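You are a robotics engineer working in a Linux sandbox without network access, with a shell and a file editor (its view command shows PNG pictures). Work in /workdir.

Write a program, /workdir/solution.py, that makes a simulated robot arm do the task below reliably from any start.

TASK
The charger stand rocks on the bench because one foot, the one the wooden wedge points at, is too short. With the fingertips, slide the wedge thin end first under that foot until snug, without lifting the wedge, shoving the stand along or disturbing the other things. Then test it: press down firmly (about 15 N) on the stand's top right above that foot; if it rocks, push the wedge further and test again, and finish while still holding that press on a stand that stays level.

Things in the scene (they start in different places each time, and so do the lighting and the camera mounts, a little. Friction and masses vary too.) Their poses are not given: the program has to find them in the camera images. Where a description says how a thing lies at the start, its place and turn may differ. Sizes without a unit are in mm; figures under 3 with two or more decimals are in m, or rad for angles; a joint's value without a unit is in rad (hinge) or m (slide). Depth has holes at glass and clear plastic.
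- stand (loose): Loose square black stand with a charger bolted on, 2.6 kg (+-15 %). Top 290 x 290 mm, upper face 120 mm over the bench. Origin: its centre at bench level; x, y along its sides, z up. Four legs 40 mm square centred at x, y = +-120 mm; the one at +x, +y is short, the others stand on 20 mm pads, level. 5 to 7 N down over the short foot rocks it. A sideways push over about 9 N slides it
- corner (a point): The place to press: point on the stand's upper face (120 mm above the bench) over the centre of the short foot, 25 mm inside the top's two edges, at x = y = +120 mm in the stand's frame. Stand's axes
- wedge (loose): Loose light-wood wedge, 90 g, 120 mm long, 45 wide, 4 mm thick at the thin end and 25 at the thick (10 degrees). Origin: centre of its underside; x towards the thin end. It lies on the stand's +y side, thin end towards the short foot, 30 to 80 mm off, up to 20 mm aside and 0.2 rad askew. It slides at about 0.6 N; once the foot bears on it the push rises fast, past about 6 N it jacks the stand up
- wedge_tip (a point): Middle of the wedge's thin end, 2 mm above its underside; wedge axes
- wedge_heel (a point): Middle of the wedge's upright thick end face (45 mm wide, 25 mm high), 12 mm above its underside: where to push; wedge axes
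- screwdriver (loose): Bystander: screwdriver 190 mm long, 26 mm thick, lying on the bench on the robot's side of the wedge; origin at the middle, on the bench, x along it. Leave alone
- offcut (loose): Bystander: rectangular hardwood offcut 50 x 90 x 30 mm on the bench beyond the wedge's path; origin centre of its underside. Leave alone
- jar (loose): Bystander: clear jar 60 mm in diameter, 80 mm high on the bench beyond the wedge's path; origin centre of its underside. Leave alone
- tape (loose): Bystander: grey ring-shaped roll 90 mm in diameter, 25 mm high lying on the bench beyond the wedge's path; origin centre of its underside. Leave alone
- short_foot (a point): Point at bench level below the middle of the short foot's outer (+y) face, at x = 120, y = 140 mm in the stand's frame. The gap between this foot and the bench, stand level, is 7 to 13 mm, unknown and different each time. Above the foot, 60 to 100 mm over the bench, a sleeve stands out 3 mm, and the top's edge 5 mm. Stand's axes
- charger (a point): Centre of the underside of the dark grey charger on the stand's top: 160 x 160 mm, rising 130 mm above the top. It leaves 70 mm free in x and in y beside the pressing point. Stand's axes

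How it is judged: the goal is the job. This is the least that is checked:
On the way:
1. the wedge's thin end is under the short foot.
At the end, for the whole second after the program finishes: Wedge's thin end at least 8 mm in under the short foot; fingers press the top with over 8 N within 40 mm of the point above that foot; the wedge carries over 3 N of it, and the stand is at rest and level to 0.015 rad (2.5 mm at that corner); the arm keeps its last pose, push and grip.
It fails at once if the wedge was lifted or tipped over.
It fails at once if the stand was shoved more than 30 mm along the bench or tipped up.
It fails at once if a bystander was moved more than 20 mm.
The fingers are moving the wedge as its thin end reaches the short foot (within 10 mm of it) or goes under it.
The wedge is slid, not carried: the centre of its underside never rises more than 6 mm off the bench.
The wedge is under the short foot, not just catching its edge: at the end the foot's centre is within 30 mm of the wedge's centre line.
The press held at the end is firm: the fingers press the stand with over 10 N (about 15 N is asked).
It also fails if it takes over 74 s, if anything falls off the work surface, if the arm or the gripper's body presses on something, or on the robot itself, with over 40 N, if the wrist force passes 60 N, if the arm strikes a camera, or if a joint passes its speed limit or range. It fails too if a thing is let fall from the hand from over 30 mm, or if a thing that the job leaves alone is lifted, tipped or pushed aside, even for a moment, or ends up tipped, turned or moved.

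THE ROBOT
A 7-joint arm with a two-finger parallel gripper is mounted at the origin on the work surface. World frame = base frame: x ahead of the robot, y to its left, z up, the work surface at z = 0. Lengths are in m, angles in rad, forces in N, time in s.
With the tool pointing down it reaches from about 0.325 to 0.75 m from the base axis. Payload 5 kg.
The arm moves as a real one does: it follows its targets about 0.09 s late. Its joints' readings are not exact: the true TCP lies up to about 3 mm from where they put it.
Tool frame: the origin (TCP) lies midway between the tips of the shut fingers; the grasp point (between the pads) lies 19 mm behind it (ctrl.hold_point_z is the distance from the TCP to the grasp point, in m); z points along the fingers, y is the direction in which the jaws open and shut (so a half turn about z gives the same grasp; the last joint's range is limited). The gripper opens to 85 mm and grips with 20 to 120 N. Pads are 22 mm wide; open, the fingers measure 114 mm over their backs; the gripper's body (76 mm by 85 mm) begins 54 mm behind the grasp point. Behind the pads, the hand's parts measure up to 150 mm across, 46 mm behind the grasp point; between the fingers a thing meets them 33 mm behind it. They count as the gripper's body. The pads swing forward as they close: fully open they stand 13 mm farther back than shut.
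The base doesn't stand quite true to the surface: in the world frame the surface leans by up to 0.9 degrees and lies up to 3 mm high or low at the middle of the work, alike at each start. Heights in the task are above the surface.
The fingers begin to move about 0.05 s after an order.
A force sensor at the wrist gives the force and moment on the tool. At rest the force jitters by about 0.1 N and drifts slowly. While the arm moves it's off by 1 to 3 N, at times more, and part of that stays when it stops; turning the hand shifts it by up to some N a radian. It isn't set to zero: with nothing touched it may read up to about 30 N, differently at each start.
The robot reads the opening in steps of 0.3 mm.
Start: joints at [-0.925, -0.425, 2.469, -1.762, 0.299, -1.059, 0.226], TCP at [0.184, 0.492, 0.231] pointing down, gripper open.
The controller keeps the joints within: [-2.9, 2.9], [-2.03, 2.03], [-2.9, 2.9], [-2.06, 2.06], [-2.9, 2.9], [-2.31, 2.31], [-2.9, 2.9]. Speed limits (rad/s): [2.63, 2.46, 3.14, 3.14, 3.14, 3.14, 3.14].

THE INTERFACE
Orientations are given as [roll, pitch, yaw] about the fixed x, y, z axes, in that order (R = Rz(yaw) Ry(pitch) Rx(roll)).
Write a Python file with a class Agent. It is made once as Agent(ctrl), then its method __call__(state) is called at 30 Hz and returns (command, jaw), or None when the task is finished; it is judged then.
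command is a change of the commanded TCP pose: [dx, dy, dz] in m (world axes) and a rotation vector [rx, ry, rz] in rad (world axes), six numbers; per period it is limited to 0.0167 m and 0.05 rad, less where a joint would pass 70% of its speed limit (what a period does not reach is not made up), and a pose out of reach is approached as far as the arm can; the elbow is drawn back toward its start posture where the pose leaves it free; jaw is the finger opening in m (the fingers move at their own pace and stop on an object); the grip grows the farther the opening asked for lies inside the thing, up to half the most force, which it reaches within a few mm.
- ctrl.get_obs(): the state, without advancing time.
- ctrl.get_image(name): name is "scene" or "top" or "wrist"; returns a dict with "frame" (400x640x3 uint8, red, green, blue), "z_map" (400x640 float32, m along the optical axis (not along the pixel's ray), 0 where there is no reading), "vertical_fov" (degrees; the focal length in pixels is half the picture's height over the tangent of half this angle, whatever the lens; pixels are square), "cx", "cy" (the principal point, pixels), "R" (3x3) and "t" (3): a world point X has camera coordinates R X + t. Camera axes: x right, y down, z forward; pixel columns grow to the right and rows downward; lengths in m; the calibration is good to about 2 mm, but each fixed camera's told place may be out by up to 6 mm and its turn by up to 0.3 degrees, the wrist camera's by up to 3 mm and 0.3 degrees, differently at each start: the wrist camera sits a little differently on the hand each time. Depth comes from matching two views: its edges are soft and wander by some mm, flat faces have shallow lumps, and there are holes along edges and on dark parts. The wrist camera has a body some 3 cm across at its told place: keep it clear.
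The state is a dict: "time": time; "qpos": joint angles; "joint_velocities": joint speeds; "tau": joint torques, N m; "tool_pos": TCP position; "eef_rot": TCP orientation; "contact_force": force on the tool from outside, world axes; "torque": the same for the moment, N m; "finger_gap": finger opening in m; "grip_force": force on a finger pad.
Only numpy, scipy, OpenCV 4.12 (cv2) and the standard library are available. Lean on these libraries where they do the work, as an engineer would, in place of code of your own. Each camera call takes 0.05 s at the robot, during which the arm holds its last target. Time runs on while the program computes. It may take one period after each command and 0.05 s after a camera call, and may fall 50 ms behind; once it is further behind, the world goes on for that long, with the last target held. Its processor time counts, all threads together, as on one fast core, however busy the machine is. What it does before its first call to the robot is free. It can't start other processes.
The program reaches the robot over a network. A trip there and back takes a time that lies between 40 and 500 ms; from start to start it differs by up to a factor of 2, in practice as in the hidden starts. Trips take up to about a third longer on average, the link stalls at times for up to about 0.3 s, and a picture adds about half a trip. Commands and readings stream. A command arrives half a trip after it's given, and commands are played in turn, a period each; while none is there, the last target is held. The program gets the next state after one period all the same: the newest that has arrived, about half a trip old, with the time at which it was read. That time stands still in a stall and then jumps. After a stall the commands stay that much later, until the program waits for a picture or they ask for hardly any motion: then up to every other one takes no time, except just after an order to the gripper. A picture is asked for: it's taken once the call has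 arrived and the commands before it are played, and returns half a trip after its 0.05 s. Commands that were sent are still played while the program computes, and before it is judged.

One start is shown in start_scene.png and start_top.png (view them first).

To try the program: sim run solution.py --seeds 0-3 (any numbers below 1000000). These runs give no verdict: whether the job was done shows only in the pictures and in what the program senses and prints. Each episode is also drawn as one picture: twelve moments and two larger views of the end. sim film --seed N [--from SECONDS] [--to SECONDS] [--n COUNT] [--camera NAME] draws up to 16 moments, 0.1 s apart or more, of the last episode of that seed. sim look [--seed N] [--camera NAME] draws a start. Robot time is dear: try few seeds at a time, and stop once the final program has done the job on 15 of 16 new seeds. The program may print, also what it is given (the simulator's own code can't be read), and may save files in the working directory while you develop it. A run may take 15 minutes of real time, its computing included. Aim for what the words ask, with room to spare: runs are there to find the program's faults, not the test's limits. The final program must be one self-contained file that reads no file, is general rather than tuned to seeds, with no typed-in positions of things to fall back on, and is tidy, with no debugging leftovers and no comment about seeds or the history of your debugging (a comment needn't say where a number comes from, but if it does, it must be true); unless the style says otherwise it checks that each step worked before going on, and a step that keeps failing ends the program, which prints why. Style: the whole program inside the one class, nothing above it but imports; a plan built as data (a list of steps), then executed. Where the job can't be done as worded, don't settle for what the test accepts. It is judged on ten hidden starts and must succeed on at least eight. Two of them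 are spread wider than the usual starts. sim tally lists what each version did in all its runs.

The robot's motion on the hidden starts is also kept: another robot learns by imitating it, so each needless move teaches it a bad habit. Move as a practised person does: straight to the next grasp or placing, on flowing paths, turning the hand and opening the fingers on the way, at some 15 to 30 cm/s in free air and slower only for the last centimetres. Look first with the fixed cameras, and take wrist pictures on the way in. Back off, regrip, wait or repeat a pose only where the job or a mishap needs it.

View /workdir/start_scene.png

View /workdir/start_top.png

```bash
cd /workdir; ls -la; sim --help; sim run --help; sim look --help; sim film --help; python3 -c "import numpy, scipy, cv2; print(numpy.__version__, scipy.__version__, cv2.__version__)"; nproc; python3 -c "import matplotlib"
```

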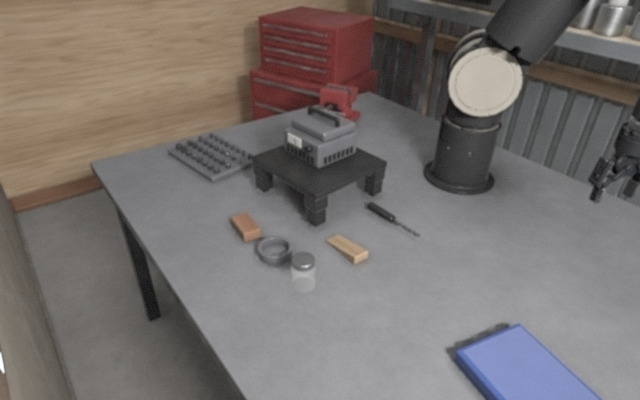

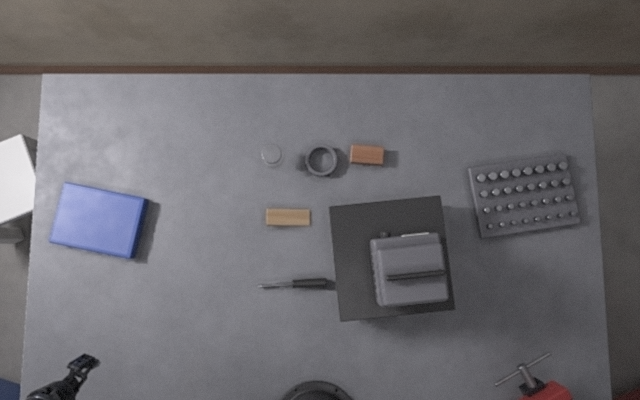

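```text
total 624
drwxr-xr-x  3 agent agent   4096 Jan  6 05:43 .
drwxr-xr-x 23 root  root    4096 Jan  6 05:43 ..
drwxr-xr-x  2 agent agent   4096 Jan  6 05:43 pics
-rw-r--r--  1 agent agent 314607 Jan  1  1970 start_scene.png
-rw-r--r--  1 agent agent 310367 Jan  1  1970 start_top.png
usage: sim [-h] {run,look,film,tally} ...

positional arguments:
  {run,look,film,tally}

options:
  -h, --help            show this help message and exit
usage: sim run [-h] [--seeds SEEDS] [--film] program

positional arguments:
  program

options:
  -h, --help     show this help message and exit
  --seeds SEEDS
  --film
usage: sim look [-h] [--seed SEED] [--camera CAMERA]

options:
  -h, --help       show this help message and exit
  --seed SEED
  --camera CAMERA
usage: sim film [-h] [--seed SEED] [--from START] [--to STOP] [--n N]
                [--camera CAMERA]

options:
  -h, --help       show this help message and exit
  --seed SEED
  --from START
  --to STOP
  --n N
  --camera CAMERA
2.3.5 1.16.1 4.12.0
4
Traceback (most recent call last):
  File "<string>", line 1, in <module>
    import matplotlib
ModuleNotFoundError: No module named 'matplotlib'
```

```bash
cd /workdir; mkdir -p data; cat > grab.py <<'E'
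import numpy as np, pickle, time, os
class Agent:
    def __init__(s, ctrl):
        s.c=ctrl
    def __call__(s, st):
        d={'st':st}
        print({k:np.round(v,3) for k,v in st.items()}, s.c.hold_point_z, [a for a in dir(s.c) if a[0]!='_'])
        for n in ('top','scene','wrist'):
            d[n]=s.c.get_image(n)
            print(n, s.c.get_obs()['time'], {k:np.round(v,3).tolist() for k,v in d[n].items() if k not in('frame','z_map')})
        pickle.dump(d,open('data/g_%d.pkl'%(time.time()*1000),'wb'))
        return None
E
sim run grab.py --seeds 0-5; ls data pics
```

```text
seed 0: ran (2.53 s)
  peaks (forces smoothed over 0.04 s; joint_speed as a share of its limit): {'wrist_N': 0.04, 'joint_speed': 0.0}
  printed:
    {'time': np.float64(0.0), 'qpos': array([-0.925, -0.425,  2.47 , -1.763,  0.299, -1.059,  0.226]), 'joint_velocities': array([-0.003, -0.001, -0.003,  0.   ,  0.001,  0.004,  0.   ]), 'tau': array([-6.5500e-01,  5.5800e+01, -1.1590e+01,  2.3213e+01, -1.4820e+00,
           -2.1000e-02,  4.2000e-02]), 'tool_pos': array([0.184, 0.491, 0.231]), 'eef_rot': array([3.141e+00, 1.000e-03, 1.213e+00]), 'contact_force': array([ 2.207,  4.076, -6.817]), 'torque': array([ 0.098, -0.129, -0.047]), 'grip_force': np.float64(0.0), 'finger_gap': np.float64(0.086)} 0.0187 ['PlanningError', 'get_image', 'get_obs', 'hold_point_z']
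    top 0.2667 {'vertical_fov': 48.989, 'cx': 320.079, 'cy': 201.111, 'R': [[-0.007, -1.0, -0.005], [-0.995, 0.008, -0.099], [0.099, 0.004, -0.995]], 't': [-0.007, 0.6, 1.176]}
    scene 0.7167 {'vertical_fov': 48.808, 'cx': 321.453, 'cy': 207.545, 'R': [[-0.803, 0.596, 0.017], [0.338, 0.477, -0.811], [-0.492, -0.645, -0.584]], 't': [0.46, -0.128, 1.51]}
    wrist 1.1167 {'vertical_fov': 59.336, 'cx': 316.533, 'cy': 198.352, 'R': [[0.936, -0.351, 0.001], [-0.333, -0.888, 0.318], [-0.111, -0.298, -0.948]], 't': [-0.016, 0.456, 0.547]}
seed 1: ran (2.5 s)
  peaks (forces smoothed over 0.04 s; joint_speed as a share of its limit): {'wrist_N': 0.04, 'joint_speed': 0.0}
  printed:
    {'time': np.float64(0.0), 'qpos': array([-0.925, -0.425,  2.47 , -1.763,  0.299, -1.059,  0.226]), 'joint_velocities': array([-0.003, -0.   ,  0.003,  0.003,  0.002,  0.002,  0.001]), 'tau': array([-6.4900e-01,  5.5845e+01, -1.1568e+01,  2.3267e+01, -1.4420e+00,
           -4.0000e-03,  4.1000e-02]), 'tool_pos': array([0.184, 0.491, 0.231]), 'eef_rot': array([3.141e+00, 1.000e-03, 1.213e+00]), 'contact_force': array([ 0.561, -4.004, -1.761]), 'torque': array([-0.041,  0.008, -0.045]), 'grip_force': np.float64(0.0), 'finger_gap': np.float64(0.086)} 0.0187 ['PlanningError', 'get_image', 'get_obs', 'hold_point_z']
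    top 0.2833 {'vertical_fov': 48.989, 'cx': 320.079, 'cy': 201.111, 'R': [[-0.02, -1.0, -0.01], [-0.994, 0.021, -0.108], [0.108, 0.008, -0.994]], 't': [0.015, 0.596, 1.193]}
    scene 0.675 {'vertical_fov': 48.808, 'cx': 321.453, 'cy': 207.545, 'R': [[-0.79, 0.613, 0.015], [0.343, 0.462, -0.818], [-0.508, -0.641, -0.576]], 't': [0.45, -0.141, 1.484]}
    wrist 1.075 {'vertical_fov': 59.336, 'cx': 316.533, 'cy': 198.352, 'R': [[0.936, -0.351, 0.001], [-0.333, -0.888, 0.318], [-0.111, -0.298, -0.948]], 't': [-0.016, 0.456, 0.547]}
seed 2: ran (2.45 s)
  peaks (forces smoothed over 0.04 s; joint_speed as a share of its limit): {'wrist_N': 0.04, 'joint_speed': 0.0}
  printed:
    {'time': np.float64(0.0), 'qpos': array([-0.925, -0.425,  2.47 , -1.763,  0.299, -1.059,  0.226]), 'joint_velocities': array([ 0.002,  0.001,  0.002, -0.002,  0.001,  0.   ,  0.   ]), 'tau': array([-6.5600e-01,  5.5804e+01, -1.1636e+01,  2.3213e+01, -1.4700e+00,
           -1.8000e-02, -7.0000e-03]), 'tool_pos': array([0.184, 0.491, 0.231]), 'eef_rot': array([3.141e+00, 1.000e-03, 1.213e+00]), 'contact_force': array([-0.166, -1.429, -5.882]), 'torque': array([ 0.052,  0.084, -0.023]), 'grip_force': np.float64(0.0), 'finger_gap': np.float64(0.086)} 0.0187 ['PlanningError', 'get_image', 'get_obs', 'hold_point_z']
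    top 0.2583 {'vertical_fov': 48.989, 'cx': 320.079, 'cy': 201.111, 'R': [[0.015, -1.0, 0.019], [-0.995, -0.017, -0.103], [0.103, -0.018, -0.994]], 't': [-0.021, 0.602, 1.2]}
    scene 0.65 {'vertical_fov': 48.808, 'cx': 321.453, 'cy': 207.545, 'R': [[-0.796, 0.605, -0.013], [0.355, 0.45, -0.819], [-0.49, -0.657, -0.573]], 't': [0.48, -0.143, 1.513]}
    wrist 1.0417 {'vertical_fov': 59.336, 'cx': 316.533, 'cy': 198.352, 'R': [[0.936, -0.351, 0.001], [-0.333, -0.888, 0.318], [-0.111, -0.298, -0.948]], 't': [-0.016, 0.456, 0.547]}
seed 3: ran (2.19 s)
  peaks (forces smoothed over 0.04 s; joint_speed as a share of its limit): {'wrist_N': 0.04, 'joint_speed': 0.0}
  printed:
    {'time': np.float64(0.0), 'qpos': array([-0.925, -0.425,  2.47 , -1.763,  0.299, -1.059,  0.226]), 'joint_velocities': array([ 0.   ,  0.002, -0.001, -0.001,  0.   , -0.002, -0.   ]), 'tau': array([-6.1000e-01,  5.5823e+01, -1.1612e+01,  2.3171e+01, -1.4710e+00,
            8.0000e-03,  5.0000e-02]), 'tool_pos': array([0.184, 0.491, 0.231]), 'eef_rot': array([3.141e+00, 1.000e-03, 1.213e+00]), 'contact_force': array([1.96 , 0.074, 0.343]), 'torque': array([ 0.001, -0.029, -0.018]), 'grip_force': np.float64(0.0), 'finger_gap': np.float64(0.086)} 0.0187 ['PlanningError', 'get_image', 'get_obs', 'hold_point_z']
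    top 0.2167 {'vertical_fov': 48.989, 'cx': 320.079, 'cy': 201.111, 'R': [[0.023, -1.0, -0.015], [-0.997, -0.022, -0.074], [0.073, 0.017, -0.997]], 't': [0.002, 0.579, 1.218]}
    scene 0.5167 {'vertical_fov': 48.808, 'cx': 321.453, 'cy': 207.545, 'R': [[-0.797, 0.604, 0.001], [0.348, 0.461, -0.816], [-0.494, -0.65, -0.578]], 't': [0.479, -0.137, 1.506]}
    wrist 0.8167 {'vertical_fov': 59.336, 'cx': 316.533, 'cy': 198.352, 'R': [[0.936, -0.351, 0.001], [-0.333, -0.888, 0.318], [-0.111, -0.298, -0.948]], 't': [-0.016, 0.456, 0.547]}
seed 4: ran (2.07 s)
  peaks (forces smoothed over 0.04 s; joint_speed as a share of its limit): {'wrist_N': 0.04, 'joint_speed': 0.0}
  printed:
    {'time': np.float64(0.0), 'qpos': array([-0.925, -0.425,  2.47 , -1.763,  0.299, -1.059,  0.226]), 'joint_velocities': array([-0.001, -0.001, -0.001,  0.001,  0.001, -0.001, -0.   ]), 'tau': array([-6.4000e-01,  5.5767e+01, -1.1629e+01,  2.3221e+01, -1.4920e+00,
            4.2000e-02, -1.8000e-02]), 'tool_pos': array([0.184, 0.491, 0.231]), 'eef_rot': array([3.141e+00, 1.000e-03, 1.213e+00]), 'contact_force': array([-4.97 , -0.49 , -1.461]), 'torque': array([ 0.009,  0.15 , -0.048]), 'grip_force': np.float64(0.0), 'finger_gap': np.float64(0.086)} 0.0187 ['PlanningError', 'get_image', 'get_obs', 'hold_point_z']
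    top 0.175 {'vertical_fov': 48.989, 'cx': 320.079, 'cy': 201.111, 'R': [[0.012, -1.0, -0.022], [-0.994, -0.009, -0.111], [0.111, 0.023, -0.994]], 't': [0.002, 0.601, 1.195]}
    scene 0.4417 {'vertical_fov': 48.808, 'cx': 321.453, 'cy': 207.545, 'R': [[-0.785, 0.619, 0.002], [0.349, 0.445, -0.825], [-0.512, -0.647, -0.565]], 't': [0.437, -0.129, 1.53]}
    wrist 0.7 {'vertical_fov': 59.336, 'cx': 316.533, 'cy': 198.352, 'R': [[0.936, -0.351, 0.001], [-0.333, -0.888, 0.318], [-0.111, -0.298, -0.948]], 't': [-0.016, 0.456, 0.547]}
seed 5: ran (2.43 s)
  peaks (forces smoothed over 0.04 s; joint_speed as a share of its limit): {'wrist_N': 0.04, 'joint_speed': 0.0}
  printed:
    {'time': np.float64(0.0), 'qpos': array([-0.925, -0.425,  2.47 , -1.763,  0.299, -1.059,  0.226]), 'joint_velocities': array([-0.001, -0.003,  0.001,  0.   ,  0.001, -0.004, -0.002]), 'tau': array([-6.2100e-01,  5.5756e+01, -1.1587e+01,  2.3151e+01, -1.5000e+00,
           -2.9000e-02,  6.0000e-02]), 'tool_pos': array([0.184, 0.491, 0.231]), 'eef_rot': array([3.141e+00, 1.000e-03, 1.213e+00]), 'contact_force': array([ 0.864, -4.769, -0.957]), 'torque': array([-0.284, -0.089,  0.199]), 'grip_force': np.float64(0.0), 'finger_gap': np.float64(0.086)} 0.0187 ['PlanningError', 'get_image', 'get_obs', 'hold_point_z']
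    top 0.2417 {'vertical_fov': 48.989, 'cx': 320.079, 'cy': 201.111, 'R': [[-0.016, -1.0, 0.01], [-0.995, 0.015, -0.094], [0.094, -0.012, -0.996]], 't': [0.0, 0.588, 1.192]}
    scene 0.6417 {'vertical_fov': 48.808, 'cx': 321.453, 'cy': 207.545, 'R': [[-0.816, 0.577, 0.029], [0.312, 0.481, -0.82], [-0.487, -0.66, -0.572]], 't': [0.493, -0.102, 1.493]}
    wrist 1.0 {'vertical_fov': 59.336, 'cx': 316.533, 'cy': 198.352, 'R': [[0.936, -0.351, 0.001], [-0.333, -0.888, 0.318], [-0.111, -0.298, -0.948]], 't': [-0.016, 0.456, 0.547]}
6 run
data:
g_1799214219989.pkl
g_1799214220095.pkl
g_1799214220125.pkl
g_1799214220180.pkl
g_1799214224974.pkl
g_1799214225169.pkl

pics:
```

```bash
cd /workdir; ls -R pics . | head -40; cat > v.py <<'E'
import pickle,glob,numpy as np,cv2
def cloud(im):
    z=im['z_map'];f=200/np.tan(np.radians(im['vertical_fov'])/2)
    v,u=np.mgrid[:400,:640]
    P=np.stack([(u-im['cx'])/f*z,(v-im['cy'])/f*z,z],-1)
    return (P-im['t'])@im['R']
if __name__=='__main__':
  rows=[]
  for fn in sorted(glob.glob('data/g_*')):
    d=pickle.load(open(fn,'rb'))
    r=[]
    for n,sl in (('top',np.s_[110:350,220:500]),('scene',np.s_[90:330,190:470])):
        im=d[n];X=cloud(im)
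        h=cv2.applyColorMap(np.clip((X[...,2]+.01)/.15*255,0,255).astype('u1'),cv2.COLORMAP_TURBO);h[im['z_map']==0]=0
        r+=[im['frame'][...,::-1][sl],h[sl]]
    rows.append(np.hstack(r))
  cv2.imwrite('a.png',cv2.resize(np.vstack(rows[:3]),None,fx=1.6,fy=1.6));cv2.imwrite('b.png',cv2.resize(np.vstack(rows[3:]),None,fx=1.6,fy=1.6))
  cv2.imwrite('c.png',d['wrist']['frame'][...,::-1])
E
python3 v.py
```

View /workdir/a.png

View /workdir/b.png

View /workdir/c.png

```text
.:
data
grab.py
pics
start_scene.png
start_top.png

./data:
g_1799214219989.pkl
g_1799214220095.pkl
g_1799214220125.pkl
g_1799214220180.pkl
g_1799214224974.pkl
g_1799214225169.pkl

./pics:

pics:
```

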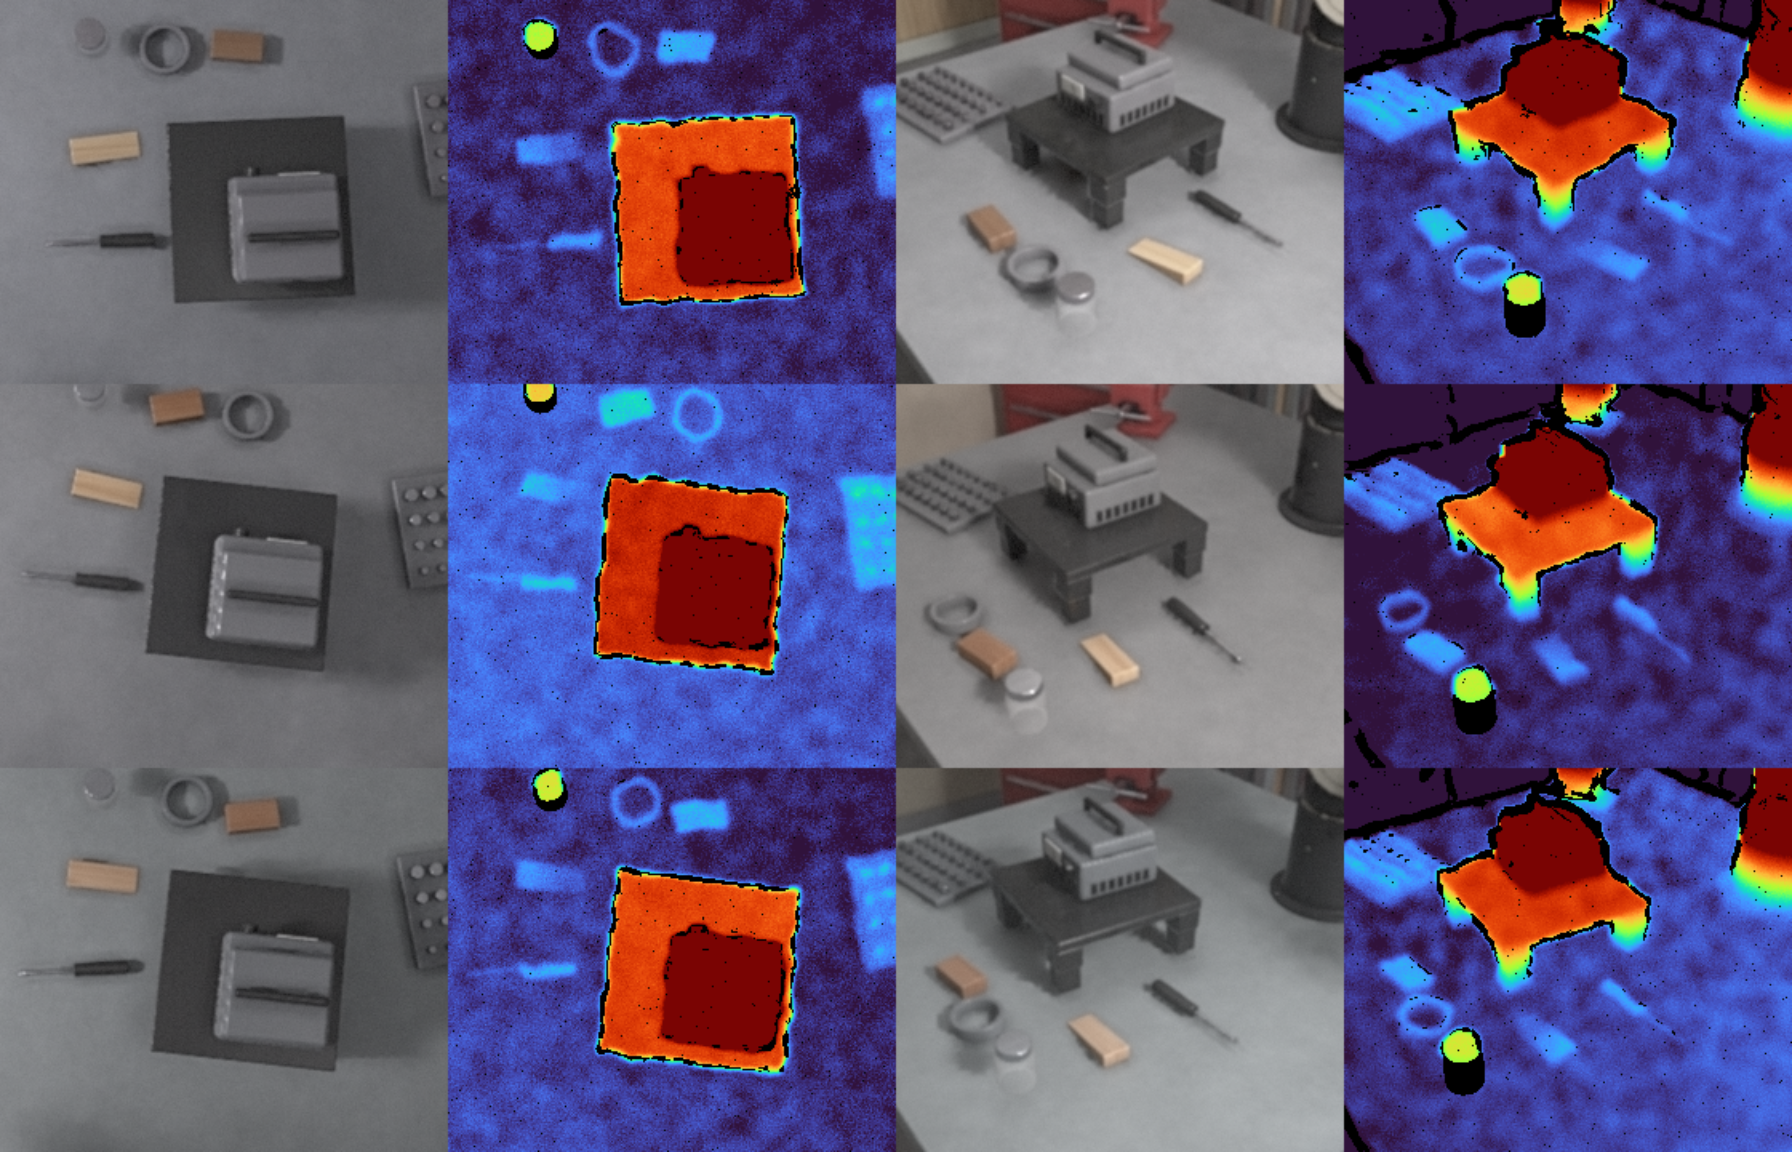

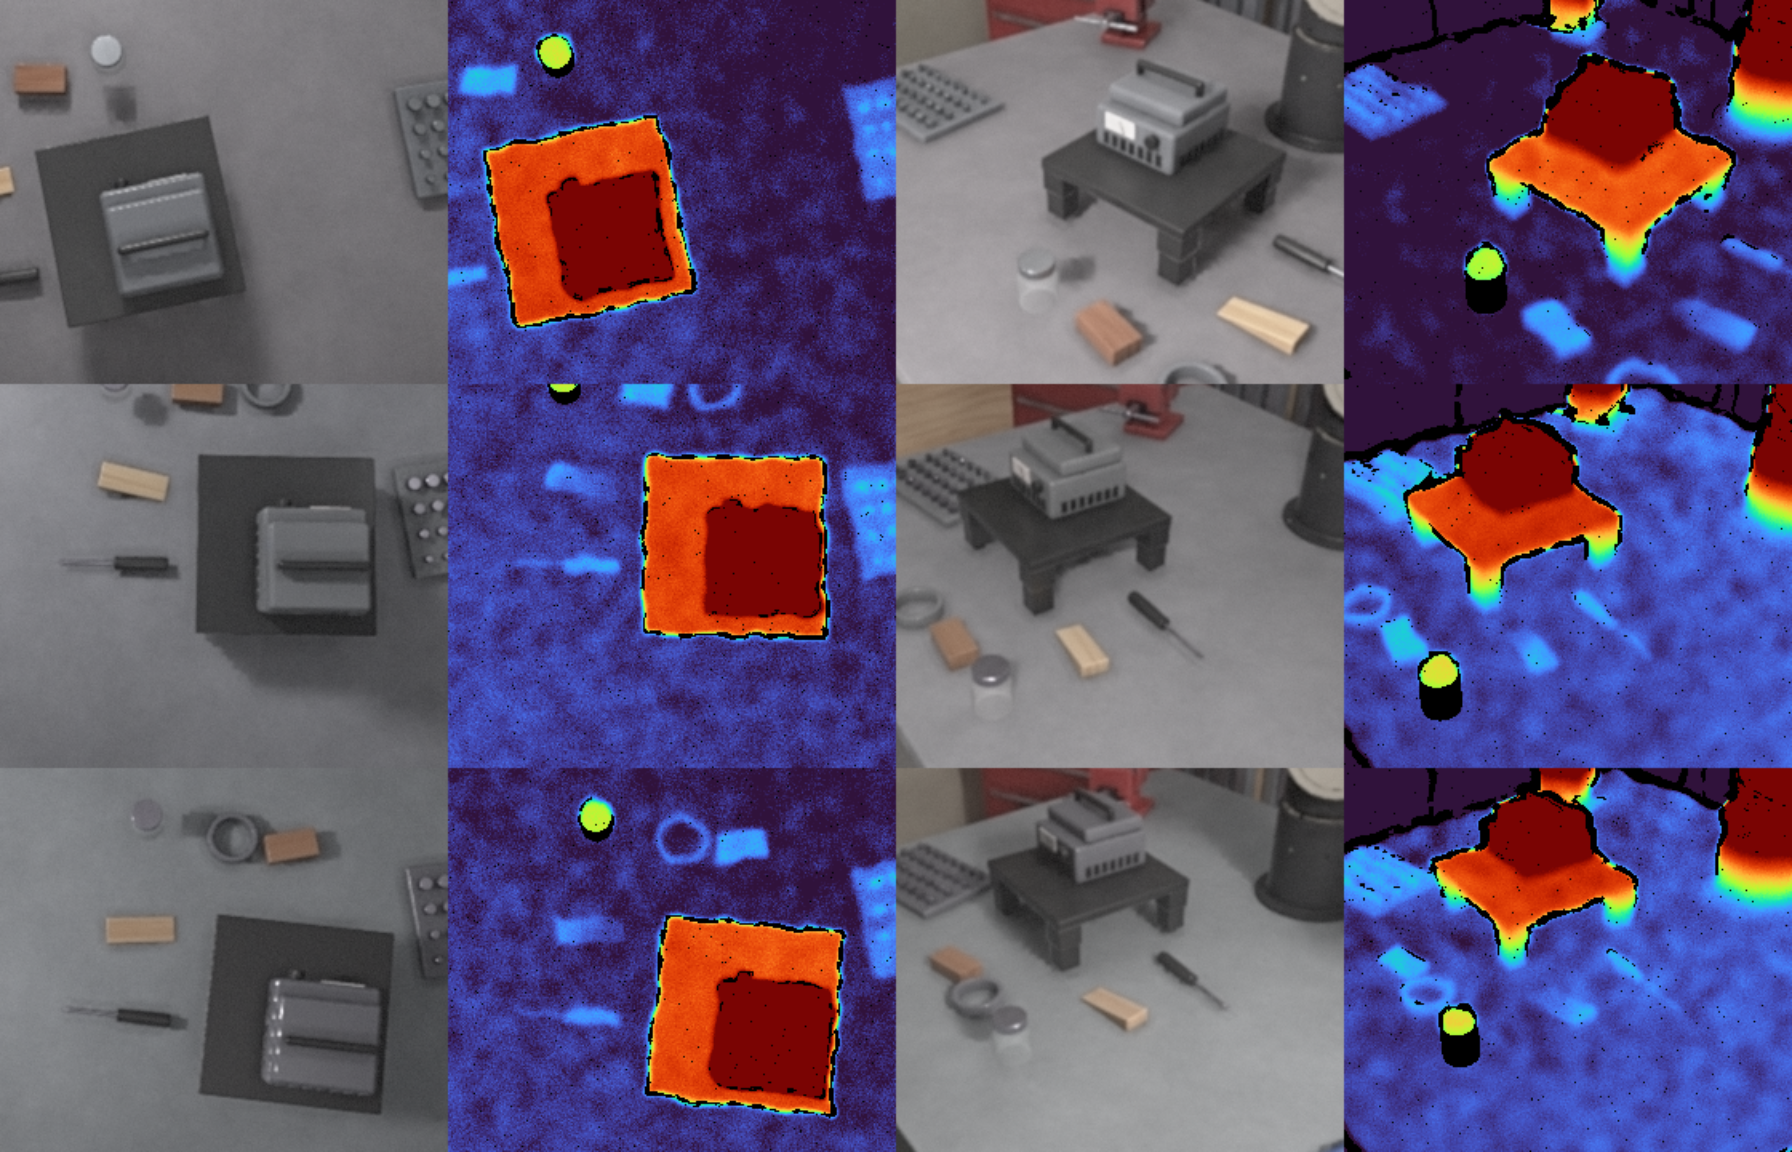

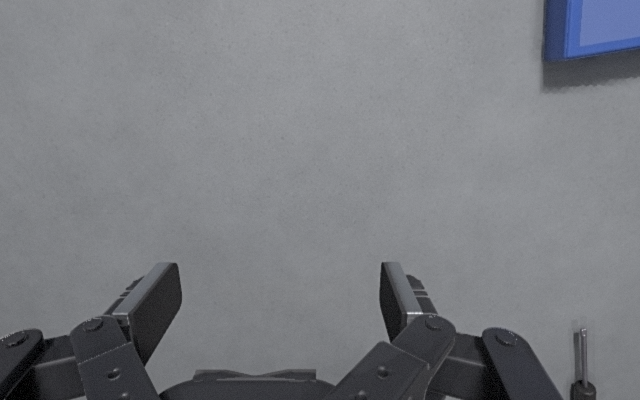

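```bash
cd /workdir; cat > solution.py <<'E'
import cv2
import numpy as np
from scipy.interpolate import BSpline
from scipy.optimize import least_squares, lsq_linear
from scipy.spatial.transform import Rotation


class Agent:
    DT = 1 / 30
    UP = np.array([0.0, 0.0, 1.0])

    STAND_HALF, STAND_HEIGHT = 0.145, 0.120
    FOOT_CENTRE, FOOT_HALF = 0.120, 0.020
    WEDGE_LENGTH, WEDGE_WIDTH, WEDGE_THIN, WEDGE_THICK = 0.120, 0.045, 0.004, 0.025
    PAD_HALF = 0.011
    JAW_OPEN, JAW_PUSH, JAW_SHUT = 0.085, 0.024, 0.0
    PUSH_HEIGHT = 0.010

    class Failed(Exception):
        pass

    def __init__(self, ctrl):
        cv2.setNumThreads(1)
        self.ctrl = ctrl
        self.jaw = self.JAW_OPEN
        self.state = None
        self.script = self.execute()

    def __call__(self, state):
        self.state = state
        return next(self.script, None)

    # ---- vision
    @staticmethod
    def camera(image):
        rows, cols = image["z_map"].shape
        focal = rows / 2 / np.tan(np.radians(image["vertical_fov"]) / 2)
        return focal, np.array([image["cx"], image["cy"]]), np.asarray(image["R"]), np.asarray(image["t"])

    def cloud(self, image):
        focal, centre, R, t = self.camera(image)
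        z = np.where(image["z_map"] > 0, image["z_map"], np.nan)
        v, u = np.indices(z.shape)
        return (np.dstack([(u - centre[0]) * z / focal, (v - centre[1]) * z / focal, z]) - t) @ R

    def project(self, image, points):
        focal, centre, R, t = self.camera(image)
        local = points @ R.T + t
        return local[:, :2] / local[:, 2:] * focal + centre

    def unproject(self, image, pixels, height):
        focal, centre, R, t = self.camera(image)
        eye = -R.T @ t
        rays = np.c_[(pixels - centre) / focal, np.ones(len(pixels))] @ R
        return eye + rays * (height - eye[2]) / rays[:, 2:]

    @staticmethod
    def axes(yaw):
        return np.array([np.cos(yaw), np.sin(yaw), 0.0]), np.array([-np.sin(yaw), np.cos(yaw), 0.0])

    def fit_bench(self, cloud):
        points = cloud[::5, ::5].reshape(-1, 3)
        points = points[(np.abs(points[:, 2]) < 0.04) & (np.hypot(points[:, 0], points[:, 1]) < 0.9)]
        if len(points) < 200:
            raise self.Failed("the bench is not in view")
        basis = np.c_[points[:, :2], np.ones(len(points))]
        plane = np.array([0.0, 0.0, np.median(points[:, 2])])
        for band in (0.015, 0.008, 0.005, 0.004):
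            near = np.abs(basis @ plane - points[:, 2]) < band
            plane = np.linalg.lstsq(basis[near], points[near, 2], rcond=None)[0]
        return plane

    def find_stand(self, image, cloud, plane):
        height = cloud[..., 2] - cloud[..., :2] @ plane[:2] - plane[2]
        mask = (np.abs(height - self.STAND_HEIGHT) < 0.025).astype(np.uint8)
        mask = cv2.morphologyEx(mask, cv2.MORPH_CLOSE, np.ones((3, 3), np.uint8))
        mask = cv2.morphologyEx(mask, cv2.MORPH_OPEN, np.ones((3, 3), np.uint8))
        found = []
        for contour in cv2.findContours(mask, cv2.RETR_EXTERNAL, cv2.CHAIN_APPROX_NONE)[0]:
            if len(contour) > 100:
                outline = self.unproject(image, contour[:, 0], self.STAND_HEIGHT)[:, :2]
                centre, size, angle = cv2.minAreaRect(outline.astype(np.float32))
                found.append((np.abs(np.array(size) - 2 * self.STAND_HALF).max(), centre, angle, outline))
        if not found or min(f[0] for f in found) > 0.04:
            raise self.Failed("no stand in the picture")
        _, centre, angle, outline = min(found, key=lambda f: f[0])

        def off_edge(p):
            return np.abs((outline - p[:2]) @ np.array(self.axes(p[2]))[:, :2].T).max(axis=1) - p[3]

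        fit = least_squares(off_edge, [*centre, np.radians(angle), self.STAND_HALF], loss="cauchy", f_scale=0.003).x
        self.dbg_half = fit[3]
        return np.array([fit[0], fit[1], 0.0]), fit[2]

    def wood_outlines(self, image):
        frame = cv2.GaussianBlur(image["frame"], (3, 3), 0).astype(np.float32)
        frame /= np.median(frame[::8, ::8].reshape(-1, 3), axis=0)
        red, green, blue = cv2.split(frame)
        warmth = red - blue
        mask = ((warmth > 0.15 * red) & (warmth > 0.1) & (green > blue)).astype(np.uint8)
        count, labels, stats, _ = cv2.connectedComponentsWithStats(mask)
        for label in np.flatnonzero(stats[1:, cv2.CC_STAT_AREA] > 150) + 1:
            patch = labels == label
            patch &= warmth > 0.45 * np.median(warmth[patch])
            contours = cv2.findContours(patch.astype(np.uint8), cv2.RETR_EXTERNAL, cv2.CHAIN_APPROX_NONE)[0]
            yield max(contours, key=len)[:, 0].astype(float)

    def wedge_corners(self, heel, yaw):
        ahead, left = self.axes(yaw)
        return np.array([heel + along * ahead + side * self.WEDGE_WIDTH / 2 * left + up * self.UP
                         for along, thick in ((0.0, self.WEDGE_THICK), (self.WEDGE_LENGTH, self.WEDGE_THIN))
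                         for side in (-1, 1) for up in (0.0, thick)])

    def fit_wedge(self, image, outline, heel, yaw):
        outline = outline[::max(1, len(outline) // 150)]

        def off_edge(p):
            pixels = self.project(image, self.wedge_corners(np.r_[p[:2], heel[2]], p[2]))
            hull = pixels[cv2.convexHull(pixels.astype(np.float32), returnPoints=False)[:, 0]]
            edges = np.roll(hull, -1, axis=0) - hull
            normals = edges[:, ::-1] * [1, -1] / np.linalg.norm(edges, axis=1, keepdims=True)
            return (outline @ normals.T - np.sum(hull * normals, axis=1)).max(axis=1) + 0.5

        fit = least_squares(off_edge, [*heel[:2], yaw], loss="soft_l1", x_scale=[1, 1, 15])
        fit = least_squares(off_edge, fit.x, loss="cauchy", x_scale=[1, 1, 15])
        self.dbg_res = fit.fun
        return np.r_[fit.x[:2], heel[2]], fit.x[2], np.mean(np.abs(fit.fun) < 2.0)

    def survey(self, image):
        cloud = self.cloud(image)
        plane = self.fit_bench(cloud)
        centre, stand_yaw = self.find_stand(image, cloud, plane)
        found = []
        for outline in self.wood_outlines(image):
            flat = self.unproject(image, outline, self.WEDGE_THICK / 2)
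            middle, size, angle = cv2.minAreaRect(flat[:, :2].astype(np.float32))
            middle = np.r_[middle, 0.0]
            yaw = np.radians(angle) + (np.pi / 2 if size[1] > size[0] else 0.0)
            if self.axes(yaw)[0] @ (centre - middle) < 0:
                yaw += np.pi
            inward = stand_yaw + np.round((yaw - stand_yaw) / (np.pi / 2)) * np.pi / 2
            ahead, left = self.axes(inward)
            foot = centre + self.FOOT_CENTRE * (left - ahead)
            miss = np.linalg.norm(middle - (foot - 0.135 * ahead))
            if miss < 0.10 and 0.08 < max(size) < 0.15 and 0.03 < min(size) < 0.065:
                found.append((miss, outline, middle, yaw, foot, inward))
        if not found:
            raise self.Failed("no wedge pointing at a foot of the stand")
        _, outline, middle, yaw, self.foot, self.inward = min(found, key=lambda f: f[0])
        self.heel, self.yaw, share = self.fit_wedge(image, outline, middle - self.WEDGE_LENGTH / 2 * self.axes(yaw)[0], yaw)
        return share

    def sight_wedge(self, image):
        plane = self.fit_bench(self.cloud(image))
        heel = np.r_[self.heel[:2], plane @ [*self.heel[:2], 1.0]]
        probe = self.project(image, (heel + 0.03 * self.axes(self.yaw)[0] + 0.02 * self.UP)[None])[0]
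        outlines = list(self.wood_outlines(image))
        if not outlines:
            raise self.Failed("no wedge in the wrist picture")
        outline = max(outlines, key=lambda o: cv2.pointPolygonTest(o.astype(np.float32), tuple(probe), True))
        heel, yaw, share = self.fit_wedge(image, outline, heel, self.yaw)
        print("wrist", np.round(plane, 4), np.round(heel - self.heel, 4), round(yaw - self.yaw, 3), share)
        return heel, yaw, share

    # ---- motion
    def command(self, pose):
        step = pose - self.pose
        self.pose = np.array(pose)
        return np.r_[step[:3], 0.0, 0.0, step[3]], self.jaw

    def hand(self, position, yaw):
        turn = (yaw + np.pi - self.pose[3] + np.pi) % (2 * np.pi) - np.pi
        return np.r_[position, self.pose[3] + turn]

    def curve(self, *poses):
        poses = np.array([self.pose, *poses])
        degree = min(3, len(poses) - 1)
        knots = np.r_[[0.0] * degree, np.linspace(0, 1, len(poses) - degree + 1), [1.0] * degree]
        return BSpline(knots, poses, degree)(np.linspace(0, 1, 120))

    def follow(self, path, speed, end_speed=0.0, accel=0.5):
        lengths = np.linalg.norm(np.diff(path, axis=0) * [1, 1, 1, 0.15], axis=1) + 1e-9
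        limit = np.broadcast_to(speed, len(path)).astype(float)
        limit[0], limit[-1] = 0.0, end_speed
        for i in range(len(lengths)):
            limit[i + 1] = min(limit[i + 1], np.sqrt(limit[i] ** 2 + 2 * accel * lengths[i]))
        for i in reversed(range(len(lengths))):
            limit[i] = min(limit[i], np.sqrt(limit[i + 1] ** 2 + 2 * accel * lengths[i]))
        times = np.r_[0.0, np.cumsum(2 * lengths / (limit[1:] + limit[:-1]))]
        for now in np.linspace(0, times[-1], int(np.ceil(times[-1] / self.DT)) + 1)[1:]:
            yield self.command(np.array([np.interp(now, times, column) for column in path.T]))

    def hold(self, seconds):
        for _ in range(round(seconds / self.DT)):
            yield self.command(self.pose)

    def placement(self, heel, yaw):
        ahead, left = self.axes(yaw)
        offset = self.foot - heel
        skew = (yaw - self.inward + np.pi) % (2 * np.pi) - np.pi
        return self.WEDGE_LENGTH + self.FOOT_HALF - offset @ ahead, offset @ left, skew

    def steer(self, depth):
        start_depth, aside, skew = self.placement(self.heel, self.yaw)
        run = depth - start_depth
        turn = run / self.WEDGE_LENGTH
        lever = self.WEDGE_LENGTH + self.FOOT_HALF - depth + run / 2
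        effect = np.array([[turn * lever, run - turn * lever], [0.03 * turn, -0.03 * turn], [0.002, 0], [0, 0.002]])
        tip_slip, heel_slip = lsq_linear(effect, [aside, -0.03 * skew, 0, 0], bounds=(-0.28, 0.28)).x
        yaws = self.yaw + np.linspace(0, (tip_slip - heel_slip) * turn, 41)
        moves = [self.axes(yaw + heel_slip)[0] * run / 40 / np.cos(heel_slip) for yaw in yaws[1:]]
        heels = self.heel + np.vstack([np.zeros(3), np.cumsum(moves, axis=0)])
        print("steer", np.round([start_depth, aside, skew, tip_slip, heel_slip], 3), np.round(self.placement(heels[-1], yaws[-1]), 4))
        return heels, yaws

    def behind(self, heel, yaw, back=0.0, up=0.0):
        return self.hand(heel - (self.PAD_HALF + back) * self.axes(yaw)[0] + (self.PUSH_HEIGHT + up) * self.UP, yaw)

    def force(self):
        return np.array(self.state["contact_force"])

    def execute(self):
        self.pose = np.r_[self.state["tool_pos"], self.state["eef_rot"][2]]
        self.phase = "look"
        self.survey(self.ctrl.get_image("top"))
        yield from self.follow(self.curve(self.behind(self.heel, self.yaw, 0.015, 0.12)), 0.28)
        yield from self.hold(0.1)
        heel, self.yaw, _ = self.sight_wedge(self.ctrl.get_image("wrist"))
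        self.foot += heel - self.heel
        self.heel = heel
        self.jaw = self.JAW_PUSH
        self.phase = "slide"
        heels, yaws = self.steer(0.008)
        down = self.curve(self.behind(heel, self.yaw, 0.022, 0.04), self.behind(heel, self.yaw, 0.022), self.behind(heel, self.yaw, 0.005))
        push = np.array([self.behind(h, y) for h, y in zip(heels, yaws)])
        speed = np.r_[np.interp(down[:, 2] - push[0, 2], [0.003, 0.05], [0.05, 0.2]), np.full(len(push), 0.05)]
        yield from self.follow(np.vstack([down, push]), speed, 0.008)
        self.phase = "creep"
        ahead = self.axes(yaws[-1])[0]
        log = []
        for i in range(220):
            yield self.command(self.pose + np.r_[ahead * 0.008 * self.DT, 0])
            log.append(-self.force() @ ahead)
            if i > 30 and np.mean(log[-3:]) - np.median(log[20:]) > 4.5:
                break
        self.phase = "stop"
        yield from self.hold(1.0)
        self.yaw = yaws[-1]
        self.heel = heels[-1] + ahead * 0.008 * self.DT * len(log)
        print("depth", self.placement(self.heel, self.yaw))
        self.phase = "rise"
        corner = self.foot + self.STAND_HEIGHT * self.UP
        high = self.STAND_HEIGHT + 0.04
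        def shut(moves):
            for m in moves:
                if self.pose[2] > self.heel[2] + 0.04:
                    self.jaw = self.JAW_SHUT
                yield m
        yield from shut(self.follow(self.curve(self.behind(self.heel, self.yaw, 0.012, 0.01), self.behind(self.heel, self.yaw, 0.0, high),
                                          self.hand(corner + 0.05 * self.UP, self.inward), self.hand(corner + 0.012 * self.UP, self.inward)), 0.22))
        yield from self.hold(0.1)
        heel, yaw, _ = self.sight_wedge(self.ctrl.get_image("wrist"))
        print("seen", self.placement(heel, yaw))
        self.phase = "press"
        yield from self.hold(0.5)
        zero = self.force()[2]
        for i in range(300):
            yield self.command(self.pose - [0, 0, 0.003 * self.DT, 0])
            if self.force()[2] - zero > 10:
                break
        self.phase = "held"
        yield from self.hold(2.0)
E
cat > mkdev.py <<'E'
import sys
src=open('solution.py').read().replace('class Agent:','class Base:')
src+='''

import pickle, time
class Spy:
    def __init__(s,c,a): s.c=c; s.a=a
    def get_image(s,n):
        im=s.c.get_image(n); s.a.ims.append((n,len(s.a.log),im)); return im
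    def __getattr__(s,k): return getattr(s.c,k)
class Agent(Base):
    def __init__(s,c):
        s.ims=[];s.log=[];s.real=c
        super().__init__(Spy(c,s))
        exec(%r)
    def __call__(s,st):
        try: r=super().__call__(st)
        except Exception:
            import traceback; print(traceback.format_exc()); r=None
        s.log.append((dict(st),np.array(s.pose),getattr(s,'phase',''),s.jaw))
        if r is None:
            name='data/r_%%d.pkl'%%(time.time()*1000%%1e9)
            print(name)
            pickle.dump(dict(ims=s.ims,log=s.log,vars={k:v for k,v in vars(s).items() if isinstance(v,(float,np.ndarray))}),open(name,'wb'))
        return r
''' % (sys.argv[1] if len(sys.argv)>1 else '')
open('dev.py','w').write(src)
E
cat > t1.py <<'E'
import pickle,glob,numpy as np,cv2,time
from solution import Agent
np.set_printoptions(precision=4,suppress=True)
for fn in sorted(glob.glob('data/g_*')):
    d=pickle.load(open(fn,'rb'));a=Agent(None);t=time.time()
    sh=a.survey(d['top'])
    print(a.foot,a.heel,round(a.inward%6.283,3),np.array(a.placement(a.heel,a.yaw)),sh,a.dbg_half,np.median(a.dbg_res),time.time()-t, a.fit_bench(a.cloud(d['top'])))
    a.steer(0.008)
E
python3 t1.py
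```

```text
[ 0.587  -0.0192  0.    ] [0.5662 0.1736 0.    ] 4.778 [-0.0537 -0.0096  0.091 ] 1.0 0.13948662059009626 0.3825070024556396 0.04044675827026367 [-0.0049  0.0035 -0.0025]
steer [-0.054 -0.01   0.091 -0.092  0.083] [0.0076 0.0001 0.0007]
[ 0.6568 -0.0328  0.    ] [0.69   0.1443 0.    ] 4.631 [-0.0402  0.0007 -0.1076] 1.0 0.1390325803258846 0.25681391139083587 0.028337717056274414 [-0.0024  0.0075  0.0078]
steer [-0.04   0.001 -0.108 -0.052 -0.28 ] [ 0.008   0.0002 -0.016 ]
[ 0.6351 -0.0506  0.    ] [0.6766 0.1493 0.    ] 4.589 [-0.0633 -0.0191  0.0124] 1.0 0.13937996417661502 0.12723943584396125 0.023531436920166016 [-0.0054  0.0083  0.0008]
steer [-0.063 -0.019  0.012 -0.257 -0.231] [ 0.0079  0.0003 -0.0032]
[0.5663 0.1769 0.    ] [0.5227 0.3877 0.    ] 4.89 [-0.0752 -0.0002  0.0274] 1.0 0.13944383259262022 0.5892246025809413 0.022173166275024414 [-0.0067  0.0124 -0.0013]
steer [-0.075 -0.     0.027  0.015  0.054] [0.008  0.     0.0005]
[ 0.677  -0.0923  0.    ] [0.691  0.0955 0.    ] 4.679 [-0.0463  0.0279 -0.1892] 1.0 0.1383511142006849 0.1389988981605228 0.021748781204223633 [-0.0043  0.0073  0.0003]
steer [-0.046  0.028 -0.189  0.28  -0.28 ] [0.0045 0.0024 0.0642]
[ 0.5661 -0.1049  0.    ] [0.5737 0.1047 0.    ] 4.621 [-0.069  -0.0164  0.1335] 1.0 0.13854571257320894 0.021851634881642212 0.02262735366821289 [-0.0062  0.0063 -0.0015]
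steer [-0.069 -0.016  0.134 -0.126  0.082] [0.007  0.0002 0.0004]
```

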